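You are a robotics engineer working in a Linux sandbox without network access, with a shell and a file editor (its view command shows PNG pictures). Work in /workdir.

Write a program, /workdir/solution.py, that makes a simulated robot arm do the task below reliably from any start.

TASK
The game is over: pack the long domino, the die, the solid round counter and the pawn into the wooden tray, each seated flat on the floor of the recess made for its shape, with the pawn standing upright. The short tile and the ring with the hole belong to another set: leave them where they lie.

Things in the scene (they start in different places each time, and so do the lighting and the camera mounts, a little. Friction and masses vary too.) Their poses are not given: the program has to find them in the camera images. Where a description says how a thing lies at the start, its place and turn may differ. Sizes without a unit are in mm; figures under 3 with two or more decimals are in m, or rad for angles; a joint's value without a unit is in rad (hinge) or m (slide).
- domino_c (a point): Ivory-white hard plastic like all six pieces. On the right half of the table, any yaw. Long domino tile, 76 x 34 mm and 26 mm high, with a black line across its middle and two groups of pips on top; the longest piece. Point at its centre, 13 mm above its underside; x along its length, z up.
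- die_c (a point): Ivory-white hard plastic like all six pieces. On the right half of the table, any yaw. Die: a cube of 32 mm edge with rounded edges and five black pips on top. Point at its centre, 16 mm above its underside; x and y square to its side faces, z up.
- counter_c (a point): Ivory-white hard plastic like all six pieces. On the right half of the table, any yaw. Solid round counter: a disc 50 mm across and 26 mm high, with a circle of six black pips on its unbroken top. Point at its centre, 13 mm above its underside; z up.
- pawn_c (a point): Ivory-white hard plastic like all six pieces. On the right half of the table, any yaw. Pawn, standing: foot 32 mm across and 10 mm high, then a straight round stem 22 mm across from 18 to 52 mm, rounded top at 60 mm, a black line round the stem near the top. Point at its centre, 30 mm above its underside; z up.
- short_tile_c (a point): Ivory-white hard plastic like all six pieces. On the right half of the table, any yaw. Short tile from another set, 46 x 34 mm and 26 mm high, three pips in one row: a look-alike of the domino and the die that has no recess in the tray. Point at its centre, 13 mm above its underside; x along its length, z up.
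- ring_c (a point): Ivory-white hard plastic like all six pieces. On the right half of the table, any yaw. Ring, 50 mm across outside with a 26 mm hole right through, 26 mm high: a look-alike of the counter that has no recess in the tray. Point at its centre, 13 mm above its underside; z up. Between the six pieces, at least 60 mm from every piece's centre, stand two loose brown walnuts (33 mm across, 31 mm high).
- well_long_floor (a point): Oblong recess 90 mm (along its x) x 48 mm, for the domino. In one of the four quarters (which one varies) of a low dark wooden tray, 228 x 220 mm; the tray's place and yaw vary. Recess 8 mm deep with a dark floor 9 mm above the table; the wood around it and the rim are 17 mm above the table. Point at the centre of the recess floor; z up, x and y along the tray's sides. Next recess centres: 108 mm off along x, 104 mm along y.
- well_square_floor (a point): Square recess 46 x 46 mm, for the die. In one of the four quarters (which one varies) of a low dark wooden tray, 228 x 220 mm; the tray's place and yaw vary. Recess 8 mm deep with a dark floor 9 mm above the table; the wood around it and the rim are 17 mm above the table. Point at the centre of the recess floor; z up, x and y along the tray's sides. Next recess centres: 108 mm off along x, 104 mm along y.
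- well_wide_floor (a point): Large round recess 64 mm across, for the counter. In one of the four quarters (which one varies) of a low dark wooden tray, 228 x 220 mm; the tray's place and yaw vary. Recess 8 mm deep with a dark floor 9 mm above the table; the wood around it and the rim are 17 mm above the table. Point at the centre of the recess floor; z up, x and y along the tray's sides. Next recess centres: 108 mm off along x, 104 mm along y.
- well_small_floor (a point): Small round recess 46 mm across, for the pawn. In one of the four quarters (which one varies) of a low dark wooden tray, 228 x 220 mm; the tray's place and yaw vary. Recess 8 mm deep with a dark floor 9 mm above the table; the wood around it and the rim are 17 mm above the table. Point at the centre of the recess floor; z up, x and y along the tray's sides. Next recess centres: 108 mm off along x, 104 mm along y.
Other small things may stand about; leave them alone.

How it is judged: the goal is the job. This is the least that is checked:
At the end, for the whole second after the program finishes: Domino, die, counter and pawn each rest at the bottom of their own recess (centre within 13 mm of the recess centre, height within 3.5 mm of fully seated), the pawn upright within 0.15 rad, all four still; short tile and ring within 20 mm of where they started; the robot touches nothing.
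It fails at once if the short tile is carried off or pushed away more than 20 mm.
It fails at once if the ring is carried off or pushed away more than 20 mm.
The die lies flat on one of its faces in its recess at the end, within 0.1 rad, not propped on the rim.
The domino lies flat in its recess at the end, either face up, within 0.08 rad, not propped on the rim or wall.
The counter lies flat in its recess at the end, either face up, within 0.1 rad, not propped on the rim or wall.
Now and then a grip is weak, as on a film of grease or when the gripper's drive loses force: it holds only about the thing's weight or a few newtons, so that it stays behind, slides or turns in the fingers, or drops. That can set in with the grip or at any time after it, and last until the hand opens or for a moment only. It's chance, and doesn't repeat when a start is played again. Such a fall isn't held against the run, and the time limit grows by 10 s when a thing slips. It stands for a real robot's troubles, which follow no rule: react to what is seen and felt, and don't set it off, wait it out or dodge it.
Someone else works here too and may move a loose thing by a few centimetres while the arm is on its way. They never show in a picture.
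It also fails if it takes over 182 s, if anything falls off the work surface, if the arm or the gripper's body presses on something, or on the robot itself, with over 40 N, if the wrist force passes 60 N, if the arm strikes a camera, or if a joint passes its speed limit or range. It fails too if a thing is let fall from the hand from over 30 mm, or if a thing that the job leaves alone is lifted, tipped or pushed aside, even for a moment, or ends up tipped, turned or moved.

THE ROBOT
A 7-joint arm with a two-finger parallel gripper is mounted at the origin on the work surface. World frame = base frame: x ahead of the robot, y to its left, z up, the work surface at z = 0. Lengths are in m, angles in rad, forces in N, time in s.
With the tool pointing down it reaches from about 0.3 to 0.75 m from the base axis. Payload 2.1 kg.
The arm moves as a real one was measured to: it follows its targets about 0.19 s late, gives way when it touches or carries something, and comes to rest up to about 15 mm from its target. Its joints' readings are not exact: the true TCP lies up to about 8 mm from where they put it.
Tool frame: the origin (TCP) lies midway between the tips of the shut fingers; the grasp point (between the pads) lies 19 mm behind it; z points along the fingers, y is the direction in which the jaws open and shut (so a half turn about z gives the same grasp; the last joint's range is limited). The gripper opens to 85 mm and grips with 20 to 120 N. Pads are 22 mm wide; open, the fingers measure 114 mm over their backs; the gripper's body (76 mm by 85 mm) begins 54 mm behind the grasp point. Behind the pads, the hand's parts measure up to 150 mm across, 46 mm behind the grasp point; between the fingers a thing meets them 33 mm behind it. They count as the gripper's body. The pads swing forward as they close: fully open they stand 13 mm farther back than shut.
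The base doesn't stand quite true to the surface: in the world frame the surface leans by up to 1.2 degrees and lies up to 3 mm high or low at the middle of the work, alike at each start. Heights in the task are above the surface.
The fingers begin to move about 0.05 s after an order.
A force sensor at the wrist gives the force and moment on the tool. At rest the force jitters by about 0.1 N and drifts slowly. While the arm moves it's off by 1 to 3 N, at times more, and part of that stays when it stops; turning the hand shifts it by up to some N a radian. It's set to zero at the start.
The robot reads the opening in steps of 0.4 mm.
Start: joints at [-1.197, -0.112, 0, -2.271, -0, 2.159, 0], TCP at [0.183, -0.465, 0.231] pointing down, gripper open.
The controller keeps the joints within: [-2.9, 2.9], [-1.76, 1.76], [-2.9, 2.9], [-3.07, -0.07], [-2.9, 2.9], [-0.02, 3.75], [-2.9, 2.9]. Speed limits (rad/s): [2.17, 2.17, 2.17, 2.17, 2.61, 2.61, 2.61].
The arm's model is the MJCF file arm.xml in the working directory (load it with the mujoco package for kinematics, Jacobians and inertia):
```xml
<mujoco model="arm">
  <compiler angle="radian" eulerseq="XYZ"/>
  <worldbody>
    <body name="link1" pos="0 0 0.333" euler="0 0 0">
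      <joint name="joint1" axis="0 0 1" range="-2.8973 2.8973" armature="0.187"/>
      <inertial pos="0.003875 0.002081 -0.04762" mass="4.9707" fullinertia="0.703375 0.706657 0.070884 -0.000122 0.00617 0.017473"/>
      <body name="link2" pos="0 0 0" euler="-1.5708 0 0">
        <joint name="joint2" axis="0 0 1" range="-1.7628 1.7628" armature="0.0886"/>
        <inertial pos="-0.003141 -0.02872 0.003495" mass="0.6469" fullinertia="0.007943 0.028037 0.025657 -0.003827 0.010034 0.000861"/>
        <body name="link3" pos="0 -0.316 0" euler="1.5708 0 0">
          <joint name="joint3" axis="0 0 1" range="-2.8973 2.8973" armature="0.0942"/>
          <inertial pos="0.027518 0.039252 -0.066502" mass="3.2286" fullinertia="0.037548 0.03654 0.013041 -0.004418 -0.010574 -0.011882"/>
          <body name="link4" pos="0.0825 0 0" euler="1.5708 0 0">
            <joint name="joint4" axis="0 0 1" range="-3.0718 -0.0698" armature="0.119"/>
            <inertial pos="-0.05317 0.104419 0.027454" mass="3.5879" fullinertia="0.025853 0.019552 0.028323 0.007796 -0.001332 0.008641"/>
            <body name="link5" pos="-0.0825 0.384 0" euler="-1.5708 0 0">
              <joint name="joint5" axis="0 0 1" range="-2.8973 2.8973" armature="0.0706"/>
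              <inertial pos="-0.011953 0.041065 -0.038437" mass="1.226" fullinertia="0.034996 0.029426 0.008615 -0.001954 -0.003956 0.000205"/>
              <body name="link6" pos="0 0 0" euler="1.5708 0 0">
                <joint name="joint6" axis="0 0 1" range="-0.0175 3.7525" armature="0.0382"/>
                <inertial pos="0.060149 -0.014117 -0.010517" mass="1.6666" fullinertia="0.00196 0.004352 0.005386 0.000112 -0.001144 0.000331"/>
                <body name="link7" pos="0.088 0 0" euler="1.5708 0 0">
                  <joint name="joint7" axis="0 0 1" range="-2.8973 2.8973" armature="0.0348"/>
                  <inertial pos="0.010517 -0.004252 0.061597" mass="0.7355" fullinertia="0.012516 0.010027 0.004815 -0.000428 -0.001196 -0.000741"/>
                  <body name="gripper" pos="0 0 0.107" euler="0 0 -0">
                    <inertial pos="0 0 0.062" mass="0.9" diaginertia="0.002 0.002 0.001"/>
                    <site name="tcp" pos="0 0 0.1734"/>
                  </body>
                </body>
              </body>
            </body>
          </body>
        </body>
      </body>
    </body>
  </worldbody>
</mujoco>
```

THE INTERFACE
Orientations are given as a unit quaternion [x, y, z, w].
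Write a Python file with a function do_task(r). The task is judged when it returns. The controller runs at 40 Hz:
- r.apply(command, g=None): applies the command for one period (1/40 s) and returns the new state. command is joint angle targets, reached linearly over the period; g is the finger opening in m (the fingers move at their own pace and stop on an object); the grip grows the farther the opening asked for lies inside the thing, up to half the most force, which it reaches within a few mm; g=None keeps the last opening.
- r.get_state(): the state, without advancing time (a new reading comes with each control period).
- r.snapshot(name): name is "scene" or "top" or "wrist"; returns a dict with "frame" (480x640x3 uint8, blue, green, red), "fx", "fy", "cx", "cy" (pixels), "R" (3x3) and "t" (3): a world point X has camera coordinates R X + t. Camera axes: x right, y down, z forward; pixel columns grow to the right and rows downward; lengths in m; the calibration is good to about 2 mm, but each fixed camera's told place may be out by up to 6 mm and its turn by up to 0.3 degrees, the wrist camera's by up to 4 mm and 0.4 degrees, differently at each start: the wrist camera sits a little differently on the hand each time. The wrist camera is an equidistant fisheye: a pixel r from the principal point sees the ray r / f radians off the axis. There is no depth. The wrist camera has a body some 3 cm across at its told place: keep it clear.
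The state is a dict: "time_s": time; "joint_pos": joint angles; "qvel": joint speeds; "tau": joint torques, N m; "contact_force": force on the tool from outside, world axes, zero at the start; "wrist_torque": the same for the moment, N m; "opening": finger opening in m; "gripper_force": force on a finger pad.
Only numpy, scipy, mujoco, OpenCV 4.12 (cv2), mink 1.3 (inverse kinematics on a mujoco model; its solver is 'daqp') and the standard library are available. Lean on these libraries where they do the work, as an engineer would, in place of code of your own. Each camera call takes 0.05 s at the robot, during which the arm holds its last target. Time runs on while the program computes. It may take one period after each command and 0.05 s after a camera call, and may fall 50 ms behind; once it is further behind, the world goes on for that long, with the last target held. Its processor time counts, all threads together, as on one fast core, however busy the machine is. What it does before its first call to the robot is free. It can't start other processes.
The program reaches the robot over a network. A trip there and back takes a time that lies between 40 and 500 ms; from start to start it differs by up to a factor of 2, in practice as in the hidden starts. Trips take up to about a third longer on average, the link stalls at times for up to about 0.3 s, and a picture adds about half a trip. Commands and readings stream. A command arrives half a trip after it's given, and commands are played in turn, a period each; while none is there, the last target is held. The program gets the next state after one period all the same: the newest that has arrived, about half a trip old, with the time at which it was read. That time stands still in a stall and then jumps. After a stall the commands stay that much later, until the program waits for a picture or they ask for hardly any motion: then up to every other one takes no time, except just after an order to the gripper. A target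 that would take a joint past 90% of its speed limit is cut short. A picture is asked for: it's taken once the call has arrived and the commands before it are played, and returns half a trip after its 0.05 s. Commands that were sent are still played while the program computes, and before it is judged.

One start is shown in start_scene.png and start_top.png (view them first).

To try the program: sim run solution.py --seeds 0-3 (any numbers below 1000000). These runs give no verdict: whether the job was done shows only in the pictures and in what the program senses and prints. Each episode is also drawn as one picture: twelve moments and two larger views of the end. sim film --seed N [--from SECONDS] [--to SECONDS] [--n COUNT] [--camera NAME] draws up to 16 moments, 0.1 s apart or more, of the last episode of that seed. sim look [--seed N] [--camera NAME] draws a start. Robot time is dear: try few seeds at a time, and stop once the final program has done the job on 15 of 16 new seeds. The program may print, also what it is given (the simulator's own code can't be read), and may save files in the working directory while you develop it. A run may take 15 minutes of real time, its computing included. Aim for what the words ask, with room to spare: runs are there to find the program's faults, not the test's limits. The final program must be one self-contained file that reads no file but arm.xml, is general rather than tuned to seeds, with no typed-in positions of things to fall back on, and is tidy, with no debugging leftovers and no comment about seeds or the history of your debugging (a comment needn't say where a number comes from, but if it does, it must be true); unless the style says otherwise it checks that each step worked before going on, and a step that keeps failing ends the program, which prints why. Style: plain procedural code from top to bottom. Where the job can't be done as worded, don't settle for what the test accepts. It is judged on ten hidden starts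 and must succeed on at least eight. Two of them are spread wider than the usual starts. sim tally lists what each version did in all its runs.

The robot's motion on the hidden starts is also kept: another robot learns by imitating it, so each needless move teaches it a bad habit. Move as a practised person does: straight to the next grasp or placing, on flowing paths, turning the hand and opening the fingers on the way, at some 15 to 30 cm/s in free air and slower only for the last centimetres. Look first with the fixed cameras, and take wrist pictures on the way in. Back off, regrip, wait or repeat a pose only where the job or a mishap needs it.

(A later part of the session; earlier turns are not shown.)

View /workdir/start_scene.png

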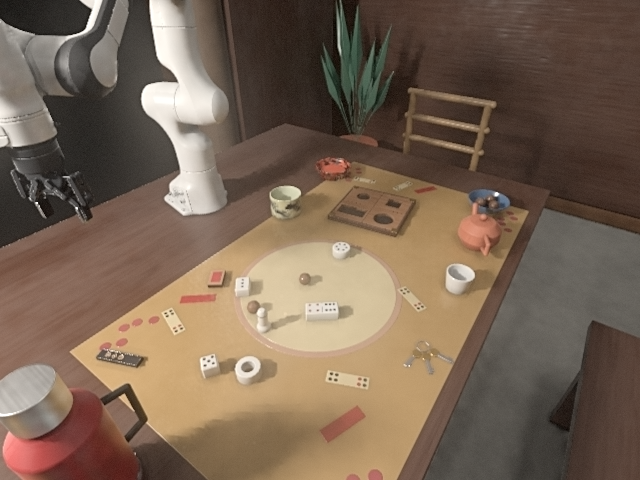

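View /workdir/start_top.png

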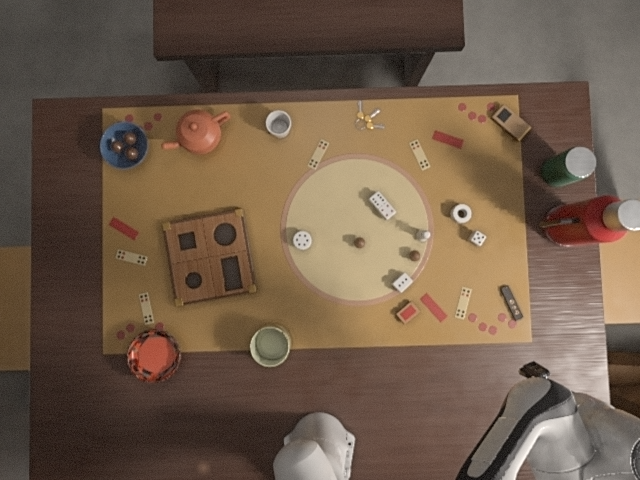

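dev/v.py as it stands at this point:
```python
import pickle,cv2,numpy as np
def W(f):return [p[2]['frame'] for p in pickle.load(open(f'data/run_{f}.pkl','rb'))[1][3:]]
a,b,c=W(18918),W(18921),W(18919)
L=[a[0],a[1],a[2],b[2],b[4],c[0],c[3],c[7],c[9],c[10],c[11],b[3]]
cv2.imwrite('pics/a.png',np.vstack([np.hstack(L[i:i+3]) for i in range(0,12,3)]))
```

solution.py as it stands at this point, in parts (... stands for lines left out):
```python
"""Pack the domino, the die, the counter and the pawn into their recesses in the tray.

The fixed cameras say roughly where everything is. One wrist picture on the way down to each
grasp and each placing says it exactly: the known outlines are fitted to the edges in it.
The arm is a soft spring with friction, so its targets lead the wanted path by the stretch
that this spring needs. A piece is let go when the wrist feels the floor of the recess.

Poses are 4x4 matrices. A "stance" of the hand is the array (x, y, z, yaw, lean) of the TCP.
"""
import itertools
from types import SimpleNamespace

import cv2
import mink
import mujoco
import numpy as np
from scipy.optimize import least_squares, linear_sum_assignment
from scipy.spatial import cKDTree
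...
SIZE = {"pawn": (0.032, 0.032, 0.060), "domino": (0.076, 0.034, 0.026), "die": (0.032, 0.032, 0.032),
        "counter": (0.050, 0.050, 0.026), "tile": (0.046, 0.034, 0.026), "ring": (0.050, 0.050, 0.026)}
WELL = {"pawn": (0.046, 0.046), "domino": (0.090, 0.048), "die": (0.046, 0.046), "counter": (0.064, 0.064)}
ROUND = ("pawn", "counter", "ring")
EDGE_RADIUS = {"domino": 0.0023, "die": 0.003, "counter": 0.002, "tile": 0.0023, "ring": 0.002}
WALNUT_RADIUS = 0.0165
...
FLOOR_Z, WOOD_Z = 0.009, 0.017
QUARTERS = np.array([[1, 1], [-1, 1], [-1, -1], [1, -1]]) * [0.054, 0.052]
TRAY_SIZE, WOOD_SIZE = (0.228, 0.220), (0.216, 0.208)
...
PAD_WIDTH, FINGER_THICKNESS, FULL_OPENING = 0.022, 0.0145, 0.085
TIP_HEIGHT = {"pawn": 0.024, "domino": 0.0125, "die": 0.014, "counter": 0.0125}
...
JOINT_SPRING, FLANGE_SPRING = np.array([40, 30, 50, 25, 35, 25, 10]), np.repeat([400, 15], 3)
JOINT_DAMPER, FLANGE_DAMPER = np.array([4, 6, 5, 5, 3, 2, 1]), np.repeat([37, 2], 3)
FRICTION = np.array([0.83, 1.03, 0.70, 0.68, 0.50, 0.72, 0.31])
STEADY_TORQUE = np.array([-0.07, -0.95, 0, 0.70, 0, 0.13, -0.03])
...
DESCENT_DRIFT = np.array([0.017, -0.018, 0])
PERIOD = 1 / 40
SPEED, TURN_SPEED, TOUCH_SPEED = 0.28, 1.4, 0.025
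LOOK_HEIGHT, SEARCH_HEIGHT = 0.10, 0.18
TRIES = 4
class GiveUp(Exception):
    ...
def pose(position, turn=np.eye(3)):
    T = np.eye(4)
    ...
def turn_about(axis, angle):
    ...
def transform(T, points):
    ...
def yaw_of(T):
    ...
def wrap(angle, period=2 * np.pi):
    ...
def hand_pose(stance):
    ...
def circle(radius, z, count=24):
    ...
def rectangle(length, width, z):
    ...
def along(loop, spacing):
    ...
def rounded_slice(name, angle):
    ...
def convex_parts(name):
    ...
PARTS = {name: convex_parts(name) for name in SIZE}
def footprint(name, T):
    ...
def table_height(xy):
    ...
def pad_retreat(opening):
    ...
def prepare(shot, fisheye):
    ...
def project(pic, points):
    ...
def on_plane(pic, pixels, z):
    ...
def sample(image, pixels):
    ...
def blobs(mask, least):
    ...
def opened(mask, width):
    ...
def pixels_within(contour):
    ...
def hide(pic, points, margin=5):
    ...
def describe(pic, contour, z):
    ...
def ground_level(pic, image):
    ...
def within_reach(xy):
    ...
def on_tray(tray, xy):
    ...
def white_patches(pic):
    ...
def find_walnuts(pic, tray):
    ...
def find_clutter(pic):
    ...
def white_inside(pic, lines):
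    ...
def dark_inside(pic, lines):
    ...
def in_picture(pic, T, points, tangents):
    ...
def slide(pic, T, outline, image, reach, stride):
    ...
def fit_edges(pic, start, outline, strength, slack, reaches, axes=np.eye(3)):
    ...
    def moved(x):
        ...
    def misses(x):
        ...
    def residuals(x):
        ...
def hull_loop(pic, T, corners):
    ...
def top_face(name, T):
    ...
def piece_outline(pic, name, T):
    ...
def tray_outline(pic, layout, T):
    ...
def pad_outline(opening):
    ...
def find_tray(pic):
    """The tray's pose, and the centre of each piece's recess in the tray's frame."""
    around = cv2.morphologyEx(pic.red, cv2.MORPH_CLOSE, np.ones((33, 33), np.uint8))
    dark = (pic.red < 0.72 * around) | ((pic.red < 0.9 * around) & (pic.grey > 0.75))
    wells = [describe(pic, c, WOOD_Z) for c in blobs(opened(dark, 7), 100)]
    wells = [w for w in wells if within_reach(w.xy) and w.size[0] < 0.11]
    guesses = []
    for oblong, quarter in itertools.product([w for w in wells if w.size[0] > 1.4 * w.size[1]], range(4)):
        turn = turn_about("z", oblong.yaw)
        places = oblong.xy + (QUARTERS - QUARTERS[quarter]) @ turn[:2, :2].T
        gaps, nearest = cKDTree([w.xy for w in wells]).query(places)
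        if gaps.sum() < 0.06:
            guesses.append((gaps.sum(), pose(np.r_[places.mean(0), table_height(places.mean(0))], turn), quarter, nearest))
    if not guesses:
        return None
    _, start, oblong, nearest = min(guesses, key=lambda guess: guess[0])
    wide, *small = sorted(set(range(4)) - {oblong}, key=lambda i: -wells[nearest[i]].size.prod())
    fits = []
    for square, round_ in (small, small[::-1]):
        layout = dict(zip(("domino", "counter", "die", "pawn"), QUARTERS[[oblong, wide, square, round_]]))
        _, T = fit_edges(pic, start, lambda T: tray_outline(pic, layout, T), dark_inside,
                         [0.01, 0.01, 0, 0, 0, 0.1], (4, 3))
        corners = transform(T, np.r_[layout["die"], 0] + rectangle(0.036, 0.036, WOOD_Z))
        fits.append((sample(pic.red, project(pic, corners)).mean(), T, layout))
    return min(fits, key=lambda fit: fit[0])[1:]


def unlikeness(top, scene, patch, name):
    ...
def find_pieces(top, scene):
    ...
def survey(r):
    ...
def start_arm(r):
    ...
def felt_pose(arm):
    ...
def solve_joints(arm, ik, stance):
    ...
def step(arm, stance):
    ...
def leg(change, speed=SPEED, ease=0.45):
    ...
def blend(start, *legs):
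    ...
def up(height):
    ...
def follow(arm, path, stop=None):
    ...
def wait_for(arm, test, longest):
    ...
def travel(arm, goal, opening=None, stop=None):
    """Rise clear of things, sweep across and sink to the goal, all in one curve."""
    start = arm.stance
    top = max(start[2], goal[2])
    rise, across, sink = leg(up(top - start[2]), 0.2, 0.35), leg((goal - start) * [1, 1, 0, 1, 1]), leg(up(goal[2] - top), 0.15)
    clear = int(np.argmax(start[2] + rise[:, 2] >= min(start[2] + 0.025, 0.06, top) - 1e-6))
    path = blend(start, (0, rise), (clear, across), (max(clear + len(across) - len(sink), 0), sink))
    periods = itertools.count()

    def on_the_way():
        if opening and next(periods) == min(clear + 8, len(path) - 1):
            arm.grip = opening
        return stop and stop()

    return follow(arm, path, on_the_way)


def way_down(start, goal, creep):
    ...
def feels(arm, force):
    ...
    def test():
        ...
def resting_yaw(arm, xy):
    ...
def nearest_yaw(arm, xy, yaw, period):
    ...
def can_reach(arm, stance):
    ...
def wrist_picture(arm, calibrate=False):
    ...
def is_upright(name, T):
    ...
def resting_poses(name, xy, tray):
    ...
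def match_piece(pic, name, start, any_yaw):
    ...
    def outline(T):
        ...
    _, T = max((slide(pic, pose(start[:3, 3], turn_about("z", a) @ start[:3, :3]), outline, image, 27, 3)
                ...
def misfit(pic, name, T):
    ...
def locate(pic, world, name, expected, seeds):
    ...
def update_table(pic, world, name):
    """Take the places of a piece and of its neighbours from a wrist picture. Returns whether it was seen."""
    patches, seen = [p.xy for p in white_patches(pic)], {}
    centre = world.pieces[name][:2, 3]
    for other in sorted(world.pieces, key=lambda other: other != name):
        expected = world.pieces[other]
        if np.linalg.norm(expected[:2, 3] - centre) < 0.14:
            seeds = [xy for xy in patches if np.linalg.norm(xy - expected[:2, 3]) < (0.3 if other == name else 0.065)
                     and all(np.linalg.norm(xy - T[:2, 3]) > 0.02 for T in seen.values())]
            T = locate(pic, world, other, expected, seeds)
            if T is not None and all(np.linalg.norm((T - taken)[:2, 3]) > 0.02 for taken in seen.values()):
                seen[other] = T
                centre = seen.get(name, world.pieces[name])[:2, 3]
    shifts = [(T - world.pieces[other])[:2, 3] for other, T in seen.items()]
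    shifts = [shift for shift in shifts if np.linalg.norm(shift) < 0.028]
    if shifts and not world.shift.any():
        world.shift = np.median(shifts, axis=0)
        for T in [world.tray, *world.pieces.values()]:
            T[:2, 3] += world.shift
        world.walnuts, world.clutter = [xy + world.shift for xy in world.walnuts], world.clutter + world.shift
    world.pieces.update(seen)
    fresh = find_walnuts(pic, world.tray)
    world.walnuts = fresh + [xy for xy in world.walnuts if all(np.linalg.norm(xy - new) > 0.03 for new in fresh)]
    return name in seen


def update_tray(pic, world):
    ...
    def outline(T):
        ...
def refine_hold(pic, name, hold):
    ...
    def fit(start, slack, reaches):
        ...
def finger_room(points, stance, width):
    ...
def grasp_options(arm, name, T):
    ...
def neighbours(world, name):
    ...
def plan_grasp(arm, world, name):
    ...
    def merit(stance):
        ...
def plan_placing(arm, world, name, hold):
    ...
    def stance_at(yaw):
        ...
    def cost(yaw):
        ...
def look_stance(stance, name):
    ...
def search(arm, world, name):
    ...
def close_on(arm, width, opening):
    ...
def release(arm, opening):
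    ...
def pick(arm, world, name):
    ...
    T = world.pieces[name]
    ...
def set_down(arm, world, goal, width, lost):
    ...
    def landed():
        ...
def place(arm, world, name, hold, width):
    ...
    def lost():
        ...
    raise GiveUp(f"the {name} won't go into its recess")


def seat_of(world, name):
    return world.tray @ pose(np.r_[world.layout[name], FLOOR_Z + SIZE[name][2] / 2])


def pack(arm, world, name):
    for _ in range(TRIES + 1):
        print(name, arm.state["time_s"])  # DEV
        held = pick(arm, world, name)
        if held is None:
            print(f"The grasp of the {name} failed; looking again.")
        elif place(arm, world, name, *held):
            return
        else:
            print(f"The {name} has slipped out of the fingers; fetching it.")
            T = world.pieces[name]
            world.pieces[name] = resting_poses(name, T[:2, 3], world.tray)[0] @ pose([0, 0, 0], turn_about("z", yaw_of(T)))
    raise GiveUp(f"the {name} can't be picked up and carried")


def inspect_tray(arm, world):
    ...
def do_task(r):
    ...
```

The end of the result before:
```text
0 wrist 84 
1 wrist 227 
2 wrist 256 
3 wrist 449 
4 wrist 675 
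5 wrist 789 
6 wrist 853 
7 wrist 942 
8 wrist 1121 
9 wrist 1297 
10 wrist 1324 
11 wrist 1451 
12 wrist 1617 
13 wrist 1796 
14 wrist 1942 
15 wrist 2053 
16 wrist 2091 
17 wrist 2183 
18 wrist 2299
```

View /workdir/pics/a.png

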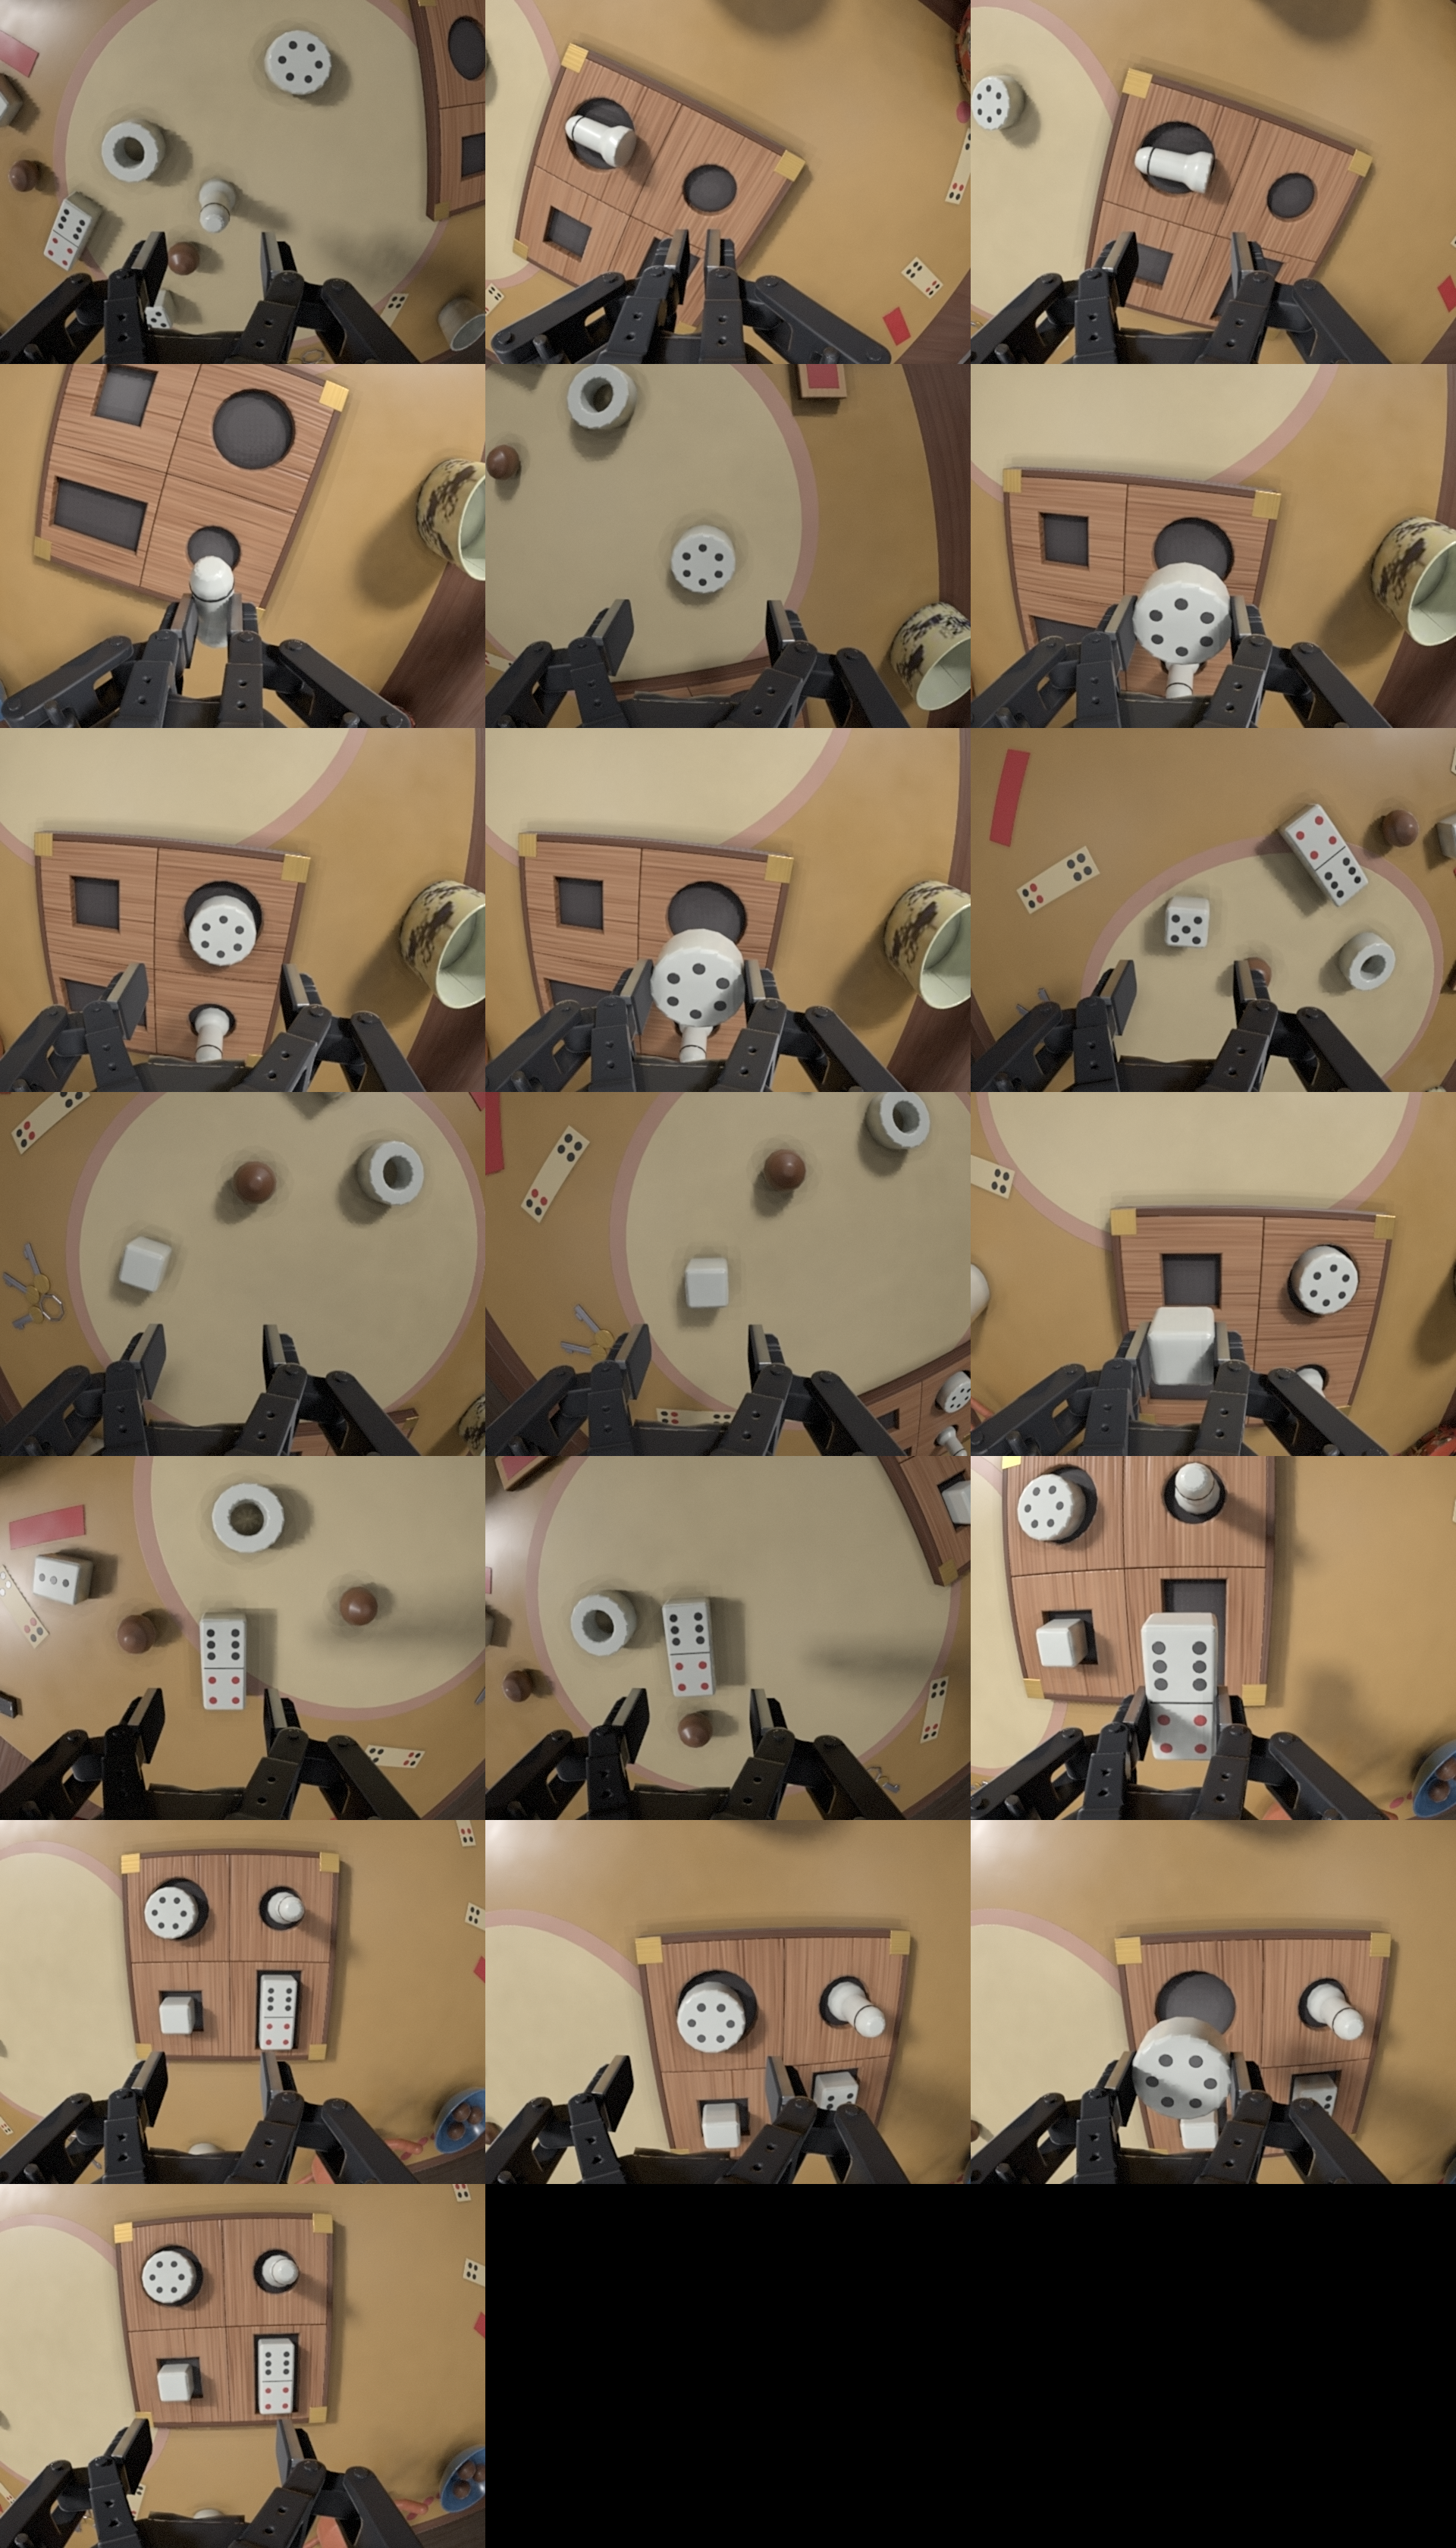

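```bash
cd /workdir && python - <<'E'
s=open('solution.py').read()
s=s.replace("that this spring needs. A piece is let go when the wrist feels the floor of the recess.","that this spring needs. A piece is let go once it has been lowered to the floor of its recess.\nA piece that slips is fetched again, and a last picture checks that all four are seated.")
s=s.replace("""            guesses.append((gaps.sum(), pose(np.r_[places.mean(0), table_height(places.mean(0))], turn), quarter, nearest))
""","""            middle = places.mean(0)
            guesses.append((gaps.sum(), pose(np.r_[middle, table_height(middle)], turn), quarter, nearest))
""")
s=s.replace("""    rise, across, sink = leg(up(top - start[2]), 0.2, 0.35), leg((goal - start) * [1, 1, 0, 1, 1]), leg(up(goal[2] - top), 0.15)
""","""    rise, sink = leg(up(top - start[2]), 0.2, 0.35), leg(up(goal[2] - top), 0.15)
    across = leg((goal - start) * [1, 1, 0, 1, 1])
""")
s=s.replace("""            world.pieces[name] = resting_poses(name, T[:2, 3], world.tray)[0] @ pose([0, 0, 0], turn_about("z", yaw_of(T)))
""","""            below = resting_poses(name, T[:2, 3], world.tray)[0]
            world.pieces[name] = pose(below[:3, 3], turn_about("z", yaw_of(T)))
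""")
s=s.replace('''def pack(arm, world, name):
''','''def pack(arm, world, name):
    """Pick a piece up and place it, again if the grasp fails or the piece slips."""
''')
open('dev/solution_dev.py','w').write(s)
open('solution.py','w').write(''.join(l for l in s.splitlines(True) if not l.rstrip().endswith('# DEV')))
E
awk 'length>120{print FILENAME": "FNR": "length}' solution.py; grep -n -i -E "DEV|seed " solution.py; python -m pyflakes solution.py 2>&1 | head; python - <<'E'
import ast,collections
t=ast.parse(open('/workdir/solution.py').read())
loads=collections.Counter(n.id for n in ast.walk(t) if isinstance(n,ast.Name) and isinstance(n.ctx,ast.Load))
print([f.name for f in ast.walk(t) if isinstance(f,ast.FunctionDef) and not loads[f.name]])
for f in t.body:
    if isinstance(f,ast.FunctionDef):
        L={n.id for n in ast.walk(f) if isinstance(n,ast.Name) and isinstance(n.ctx,ast.Load)}
        u={n.id for n in ast.walk(f) if isinstance(n,ast.Name) and isinstance(n.ctx,ast.Store)}|{a.arg for a in f.args.args}
        if u-L-{'_'}: print(f.name,u-L)
    elif isinstance(f,ast.Assign):
        for n in ast.walk(f):
            if isinstance(n,ast.Name) and isinstance(n.ctx,ast.Store) and not loads[n.id]: print('unused',n.id)
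E
grep -n "seeds" solution.py
```

```text
694:    """A piece's pose: as expected, or else lying any way at one of the seed places. None if it isn't seen."""
['do_task']
693:def locate(pic, world, name, expected, seeds):
696:    for xy in sorted(seeds, key=lambda xy: np.linalg.norm(xy - expected[:2, 3])):
713:            seeds = [xy for xy in patches if np.linalg.norm(xy - expected[:2, 3]) < (0.3 if other == name else 0.065)
715:            T = locate(pic, world, other, expected, seeds)
```

```bash
cd /workdir && for f in solution.py dev/solution_dev.py; do sed -i 's/one of the seed places/one of the given places/; s/expected, seeds)/expected, places)/; s/sorted(seeds,/sorted(places,/; s/            seeds = \[xy/            places = [xy/; s/^                     and all(np.linalg.norm(xy - T\[:2, 3\]) > 0.02 for T in seen/                      and all(np.linalg.norm(xy - T[:2, 3]) > 0.02 for T in seen/' $f; done; grep -n seed solution.py; sed -n 706,718p solution.py; awk 'length>120{print FNR}' solution.py; sim run solution.py --seeds 100-103 2>&1 | tee dev/final1.txt
```

```text
def update_table(pic, world, name):
    """Take the places of a piece and of its neighbours from a wrist picture. Returns whether it was seen."""
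    patches, seen = [p.xy for p in white_patches(pic)], {}
    centre = world.pieces[name][:2, 3]
    for other in sorted(world.pieces, key=lambda other: other != name):
        expected = world.pieces[other]
        if np.linalg.norm(expected[:2, 3] - centre) < 0.14:
            places = [xy for xy in patches if np.linalg.norm(xy - expected[:2, 3]) < (0.3 if other == name else 0.065)
                      and all(np.linalg.norm(xy - T[:2, 3]) > 0.02 for T in seen.values())]
            T = locate(pic, world, other, expected, places)
            if T is not None and all(np.linalg.norm((T - taken)[:2, 3]) > 0.02 for taken in seen.values()):
                seen[other] = T
                centre = seen.get(name, world.pieces[name])[:2, 3]
seed 100: ran (34.39 s, 0.17 s of it while the program computed)
  peaks (forces smoothed over 0.04 s; joint_speed as a share of its limit): {'wrist_N': 8.21, 'joint_speed': 0.53}
  printed:
    All four pieces sit in their recesses.
seed 101: ran (39.01 s, 0.17 s of it while the program computed)
  peaks (forces smoothed over 0.04 s; joint_speed as a share of its limit): {'wrist_N': 8.19, 'joint_speed': 0.37}
  printed:
    All four pieces sit in their recesses.
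seed 102: ran (37.13 s, 0.05 s of it while the program computed)
  peaks (forces smoothed over 0.04 s; joint_speed as a share of its limit): {'wrist_N': 7.76, 'joint_speed': 0.35}; upsets: ['domino was moved 26 mm at 2.1 s']
  printed:
    All four pieces sit in their recesses.
seed 103: ran (39.53 s, 0.06 s of it while the program computed)
  peaks (forces smoothed over 0.04 s; joint_speed as a share of its limit): {'wrist_N': 6.9, 'joint_speed': 0.6}; upsets: ['domino was moved 18 mm at 3.5 s']
  printed:
    All four pieces sit in their recesses.
seed 100 drawn, picture: /workdir/pics/film_45_100.png
seed 101 drawn, picture: /workdir/pics/film_45_101.png
seed 102 drawn, picture: /workdir/pics/film_45_102.png
seed 103 drawn, picture: /workdir/pics/film_45_103.png
4 run
```

```bash
cd /workdir && sim run solution.py --seeds 104-107 2>&1 | tee dev/final2.txt; cat > dev/ends.py <<'E'
import sys,glob,cv2,numpy as np
ims=[cv2.imread(sorted(glob.glob(f'pics/film_*_{s}.png'))[-1])[675:] for s in sys.argv[1:]]
for im,s in zip(ims,sys.argv[1:]): cv2.putText(im,s,(20,60),0,1.2,(255,255,255),2)
cv2.imwrite('pics/a.png',np.vstack(ims))
E
python dev/ends.py 100 101 102 103; cp pics/a.png pics/c.png; python dev/ends.py 104 105 106 107; sim tally | tail -2
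```

View /workdir/pics/c.png

View /workdir/pics/a.png

```text
seed 104: ran (35.86 s, 0.05 s of it while the program computed)
  peaks (forces smoothed over 0.04 s; joint_speed as a share of its limit): {'wrist_N': 16.16, 'joint_speed': 0.42}
  printed:
    All four pieces sit in their recesses.
seed 105: ran (71.23 s, 1.96 s of it while the program computed)
  peaks (forces smoothed over 0.04 s; joint_speed as a share of its limit): {'wrist_N': 7.55, 'joint_speed': 0.44}; upsets: ['domino was moved 29 mm at 48.1 s']
  printed:
    All four pieces sit in their recesses.
seed 106: ran (40.93 s, 0.05 s of it while the program computed)
  peaks (forces smoothed over 0.04 s; joint_speed as a share of its limit): {'wrist_N': 8.36, 'joint_speed': 0.51}
  printed:
    All four pieces sit in their recesses.
seed 107: ran (41.48 s, 0.07 s of it while the program computed)
  peaks (forces smoothed over 0.04 s; joint_speed as a share of its limit): {'wrist_N': 13.41, 'joint_speed': 0.44}
  printed:
    All four pieces sit in their recesses.
seed 104 drawn, picture: /workdir/pics/film_49_104.png
seed 105 drawn, picture: /workdir/pics/film_49_105.png
seed 106 drawn, picture: /workdir/pics/film_49_106.png
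seed 107 drawn, picture: /workdir/pics/film_49_107.png
4 run
version 8, dev/rec.py: 4 runs, on seeds 23-26; peak wrist force 29 N, highest fall 65 mm, largest shift of a thing to be left alone 16 mm
version 9, solution.py as it stands: 8 runs, on seeds 100-107; peak wrist force 16 N, highest fall 0 mm, largest shift of a thing to be left alone 0 mm
```

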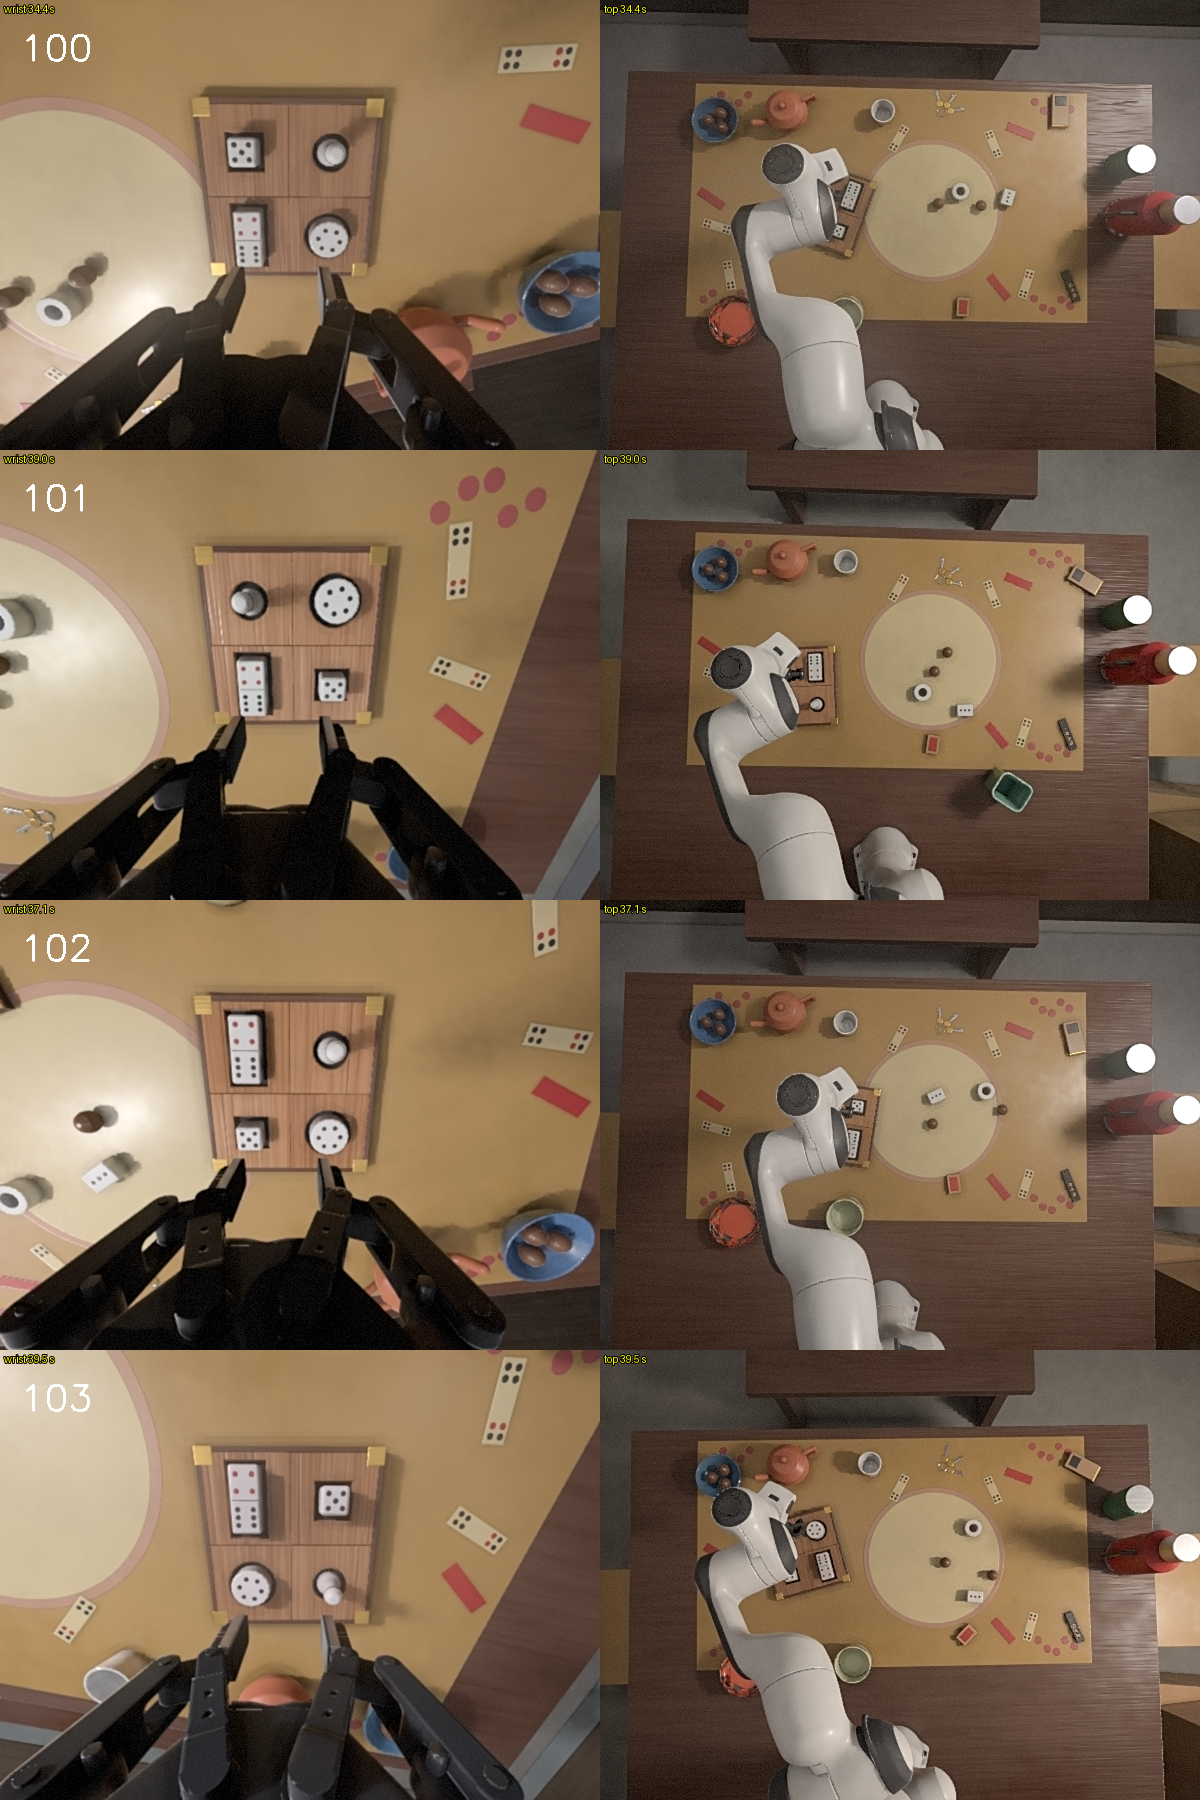

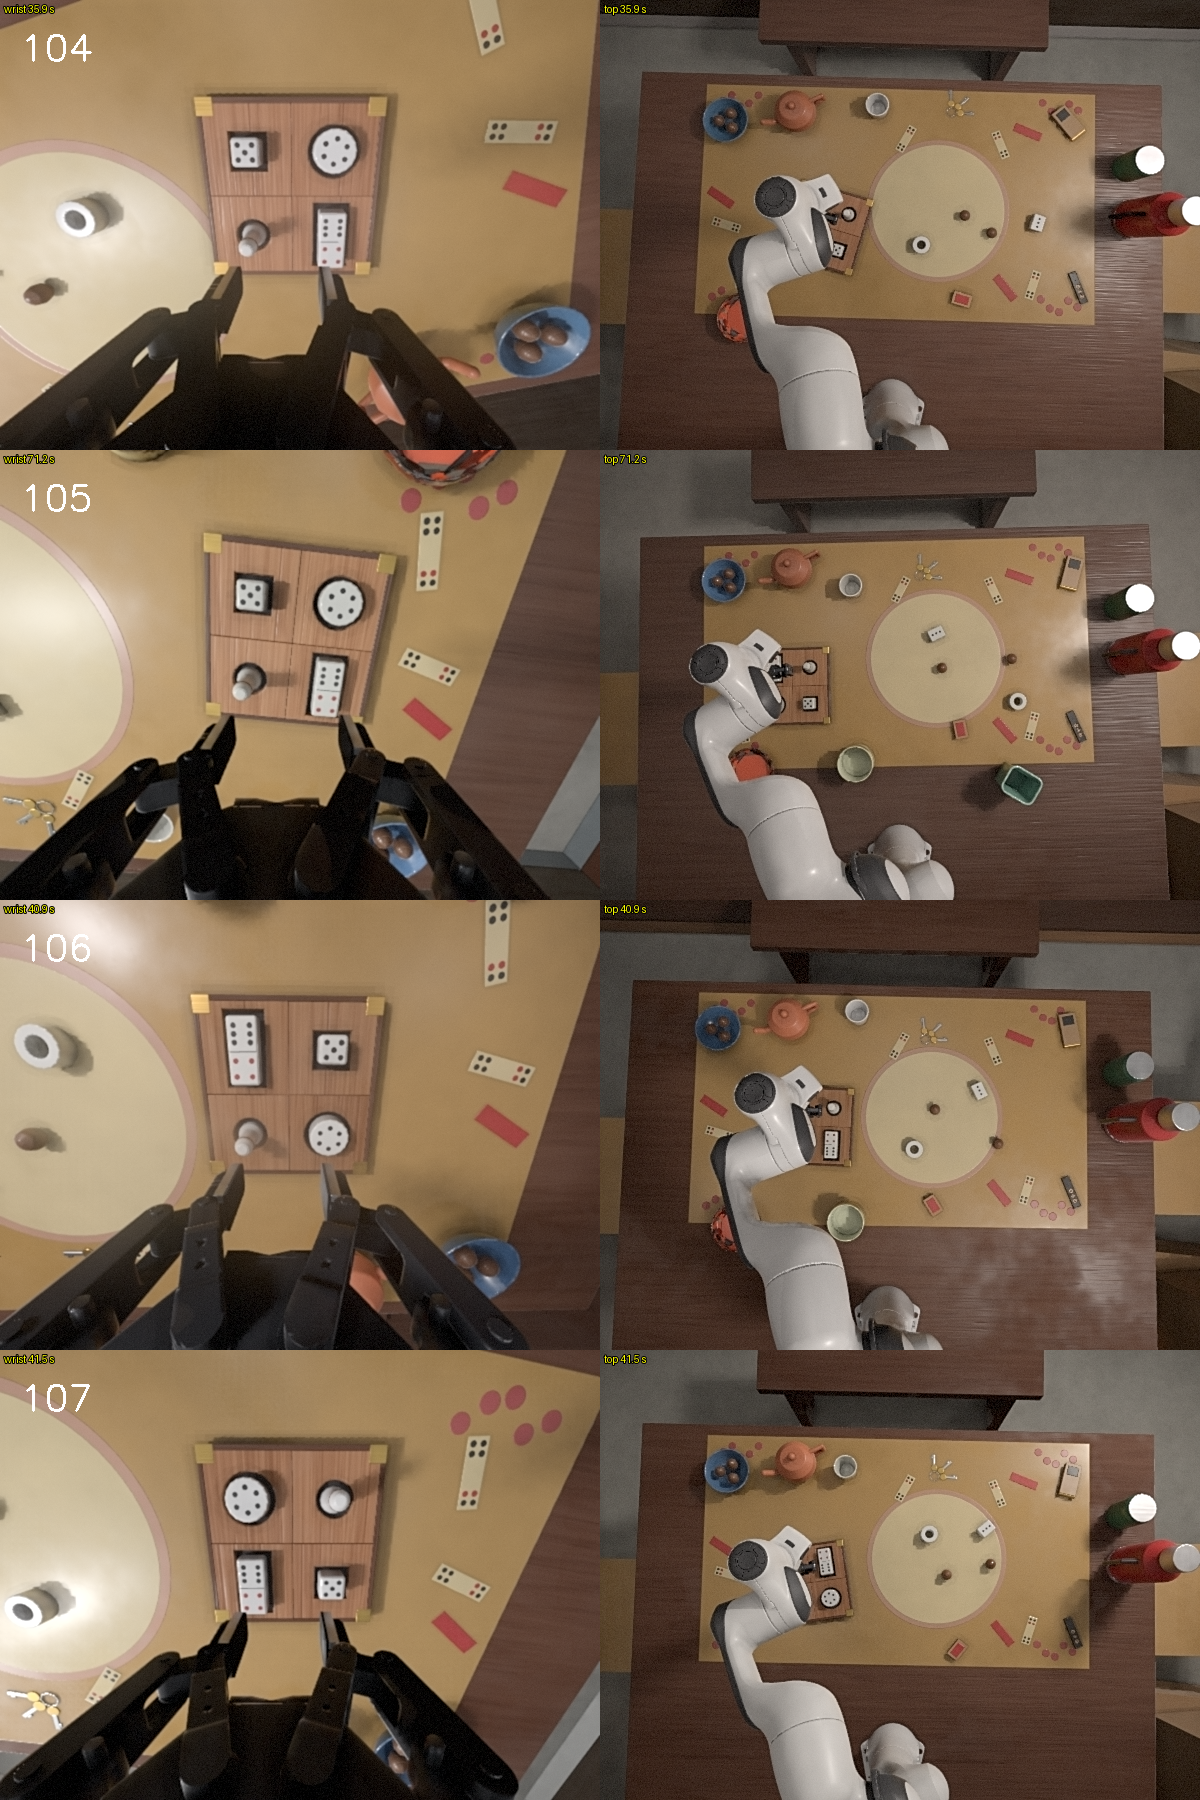

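View /workdir/pics/film_49_105.png

```bash
cd /workdir && cat dev/mk.py; cat dev/replay.py; sim film --seed 105 --n 16 --camera top
```

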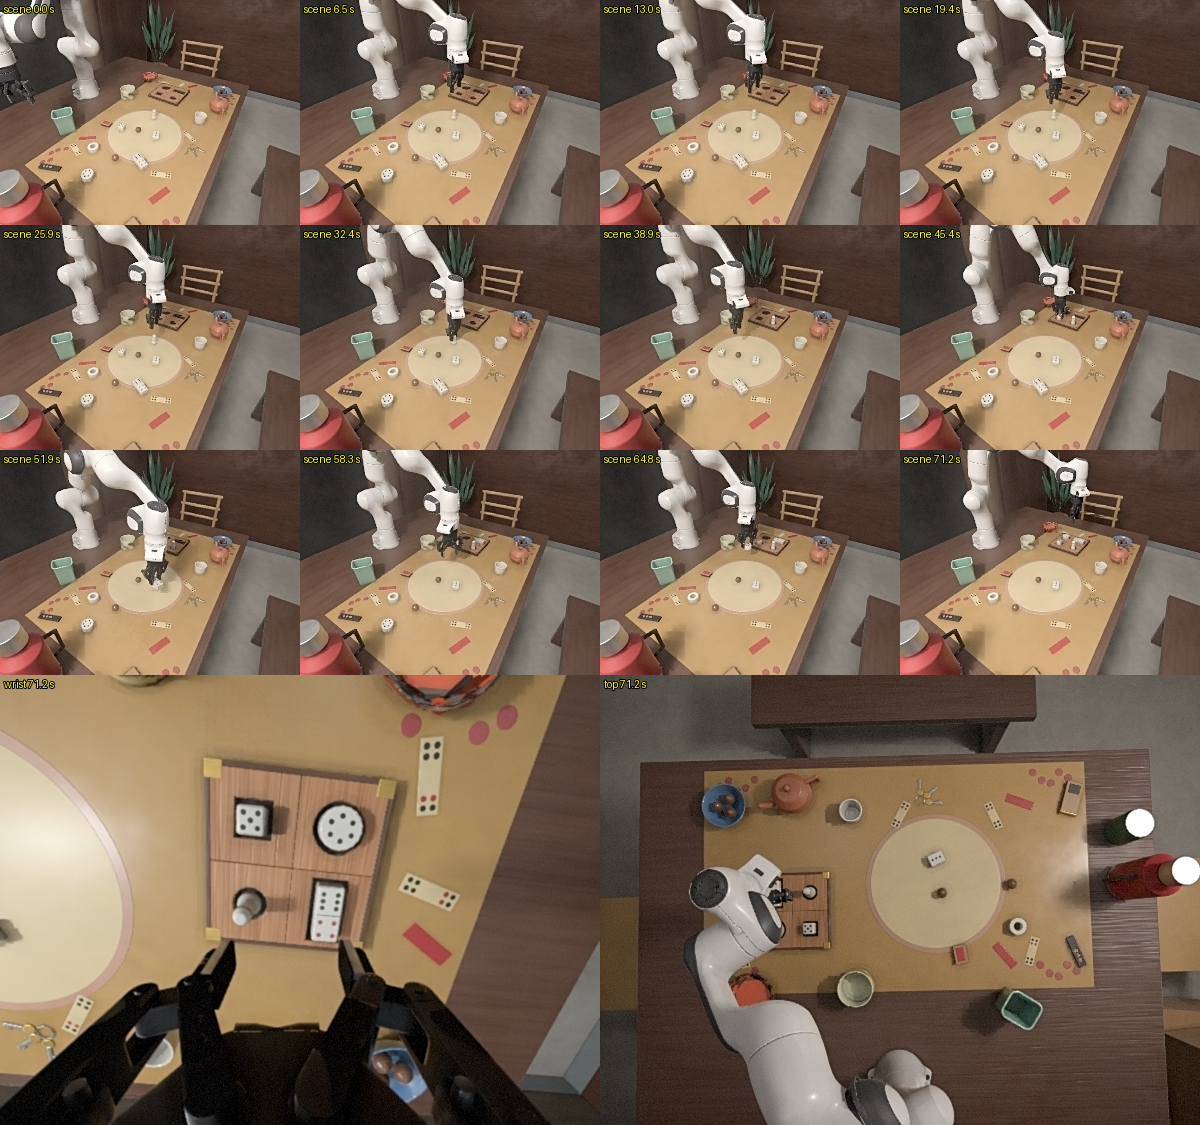

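```text
# builds a recording copy of the solution
import sys
s=open('solution.py').read()
s+='''

_do_task=do_task
def do_task(r):
    import pickle,os,time
    log=[];pics=[];box={}
    class R:
        def get_state(s): return r.get_state()
        def apply(s,q,g=None):
            st=r.apply(q,g);a=box['arm'];log.append((q,a.stance.copy(),st,g,a.ik.q));return st
        def snapshot(s,n):
            p=r.snapshot(n);pics.append((n,len(log),p,r.get_state()));return p
    global start_arm
    sa=start_arm
    def start_arm(rr):
        box['arm']=sa(rr);return box['arm']
    HOOK
    try:_do_task(R())
    finally:
        n=f'data/run_{os.getpid()}.pkl';pickle.dump((log,pics),open(n,'wb'));print(n,np.round(np.array(box['arm'].mounts)*1000,1).tolist())
'''.replace('HOOK',open(sys.argv[1]).read().strip() if len(sys.argv)>1 else 'pass')
open('dev/rec.py','w').write(s)
"""Replay the pictures of a run through the vision code."""
import sys,pickle,glob,time,io,contextlib;sys.path.insert(0,'.')
import solution as S
from solution import *
def replay(f):
    log,pics=pickle.load(open(f,'rb'));d={p[0]:p[2] for p in pics[:3]};d['s']=pics[0][3]
    r=SimpleNamespace(snapshot=lambda n:d[n],get_state=lambda:d['s']);arm=start_arm(r);w=survey(r)
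    for n,k,sh,s in pics[3:]:
        if n!='wrist':continue
        d['wrist']=sh;d['s']=s;held=s['gripper_force']>5;high=log[k-1][1][2]>.16
        pic=wrist_picture(arm,not held and not high);pic.frame=sh['frame'];pic.opening=s['opening']
        yield ('held' if held else 'high' if high else 'pick'),pic,w
def draw(pic,name,T,size=130,z=3):
    im=cv2.resize(pic.frame,None,fx=z,fy=z,interpolation=cv2.INTER_CUBIC)
    for u in project(pic,transform(T,piece_outline(pic,name,T)[0])): cv2.circle(im,tuple(np.int32(u*z+(z-1)/2+.5)),1,(255,0,0),-1)
    c=project(pic,T[None,:3,3])[0]*z;return cv2.getRectSubPix(im,(size*z,size*z),tuple(c))
picture: /workdir/pics/part_2_105.png
```

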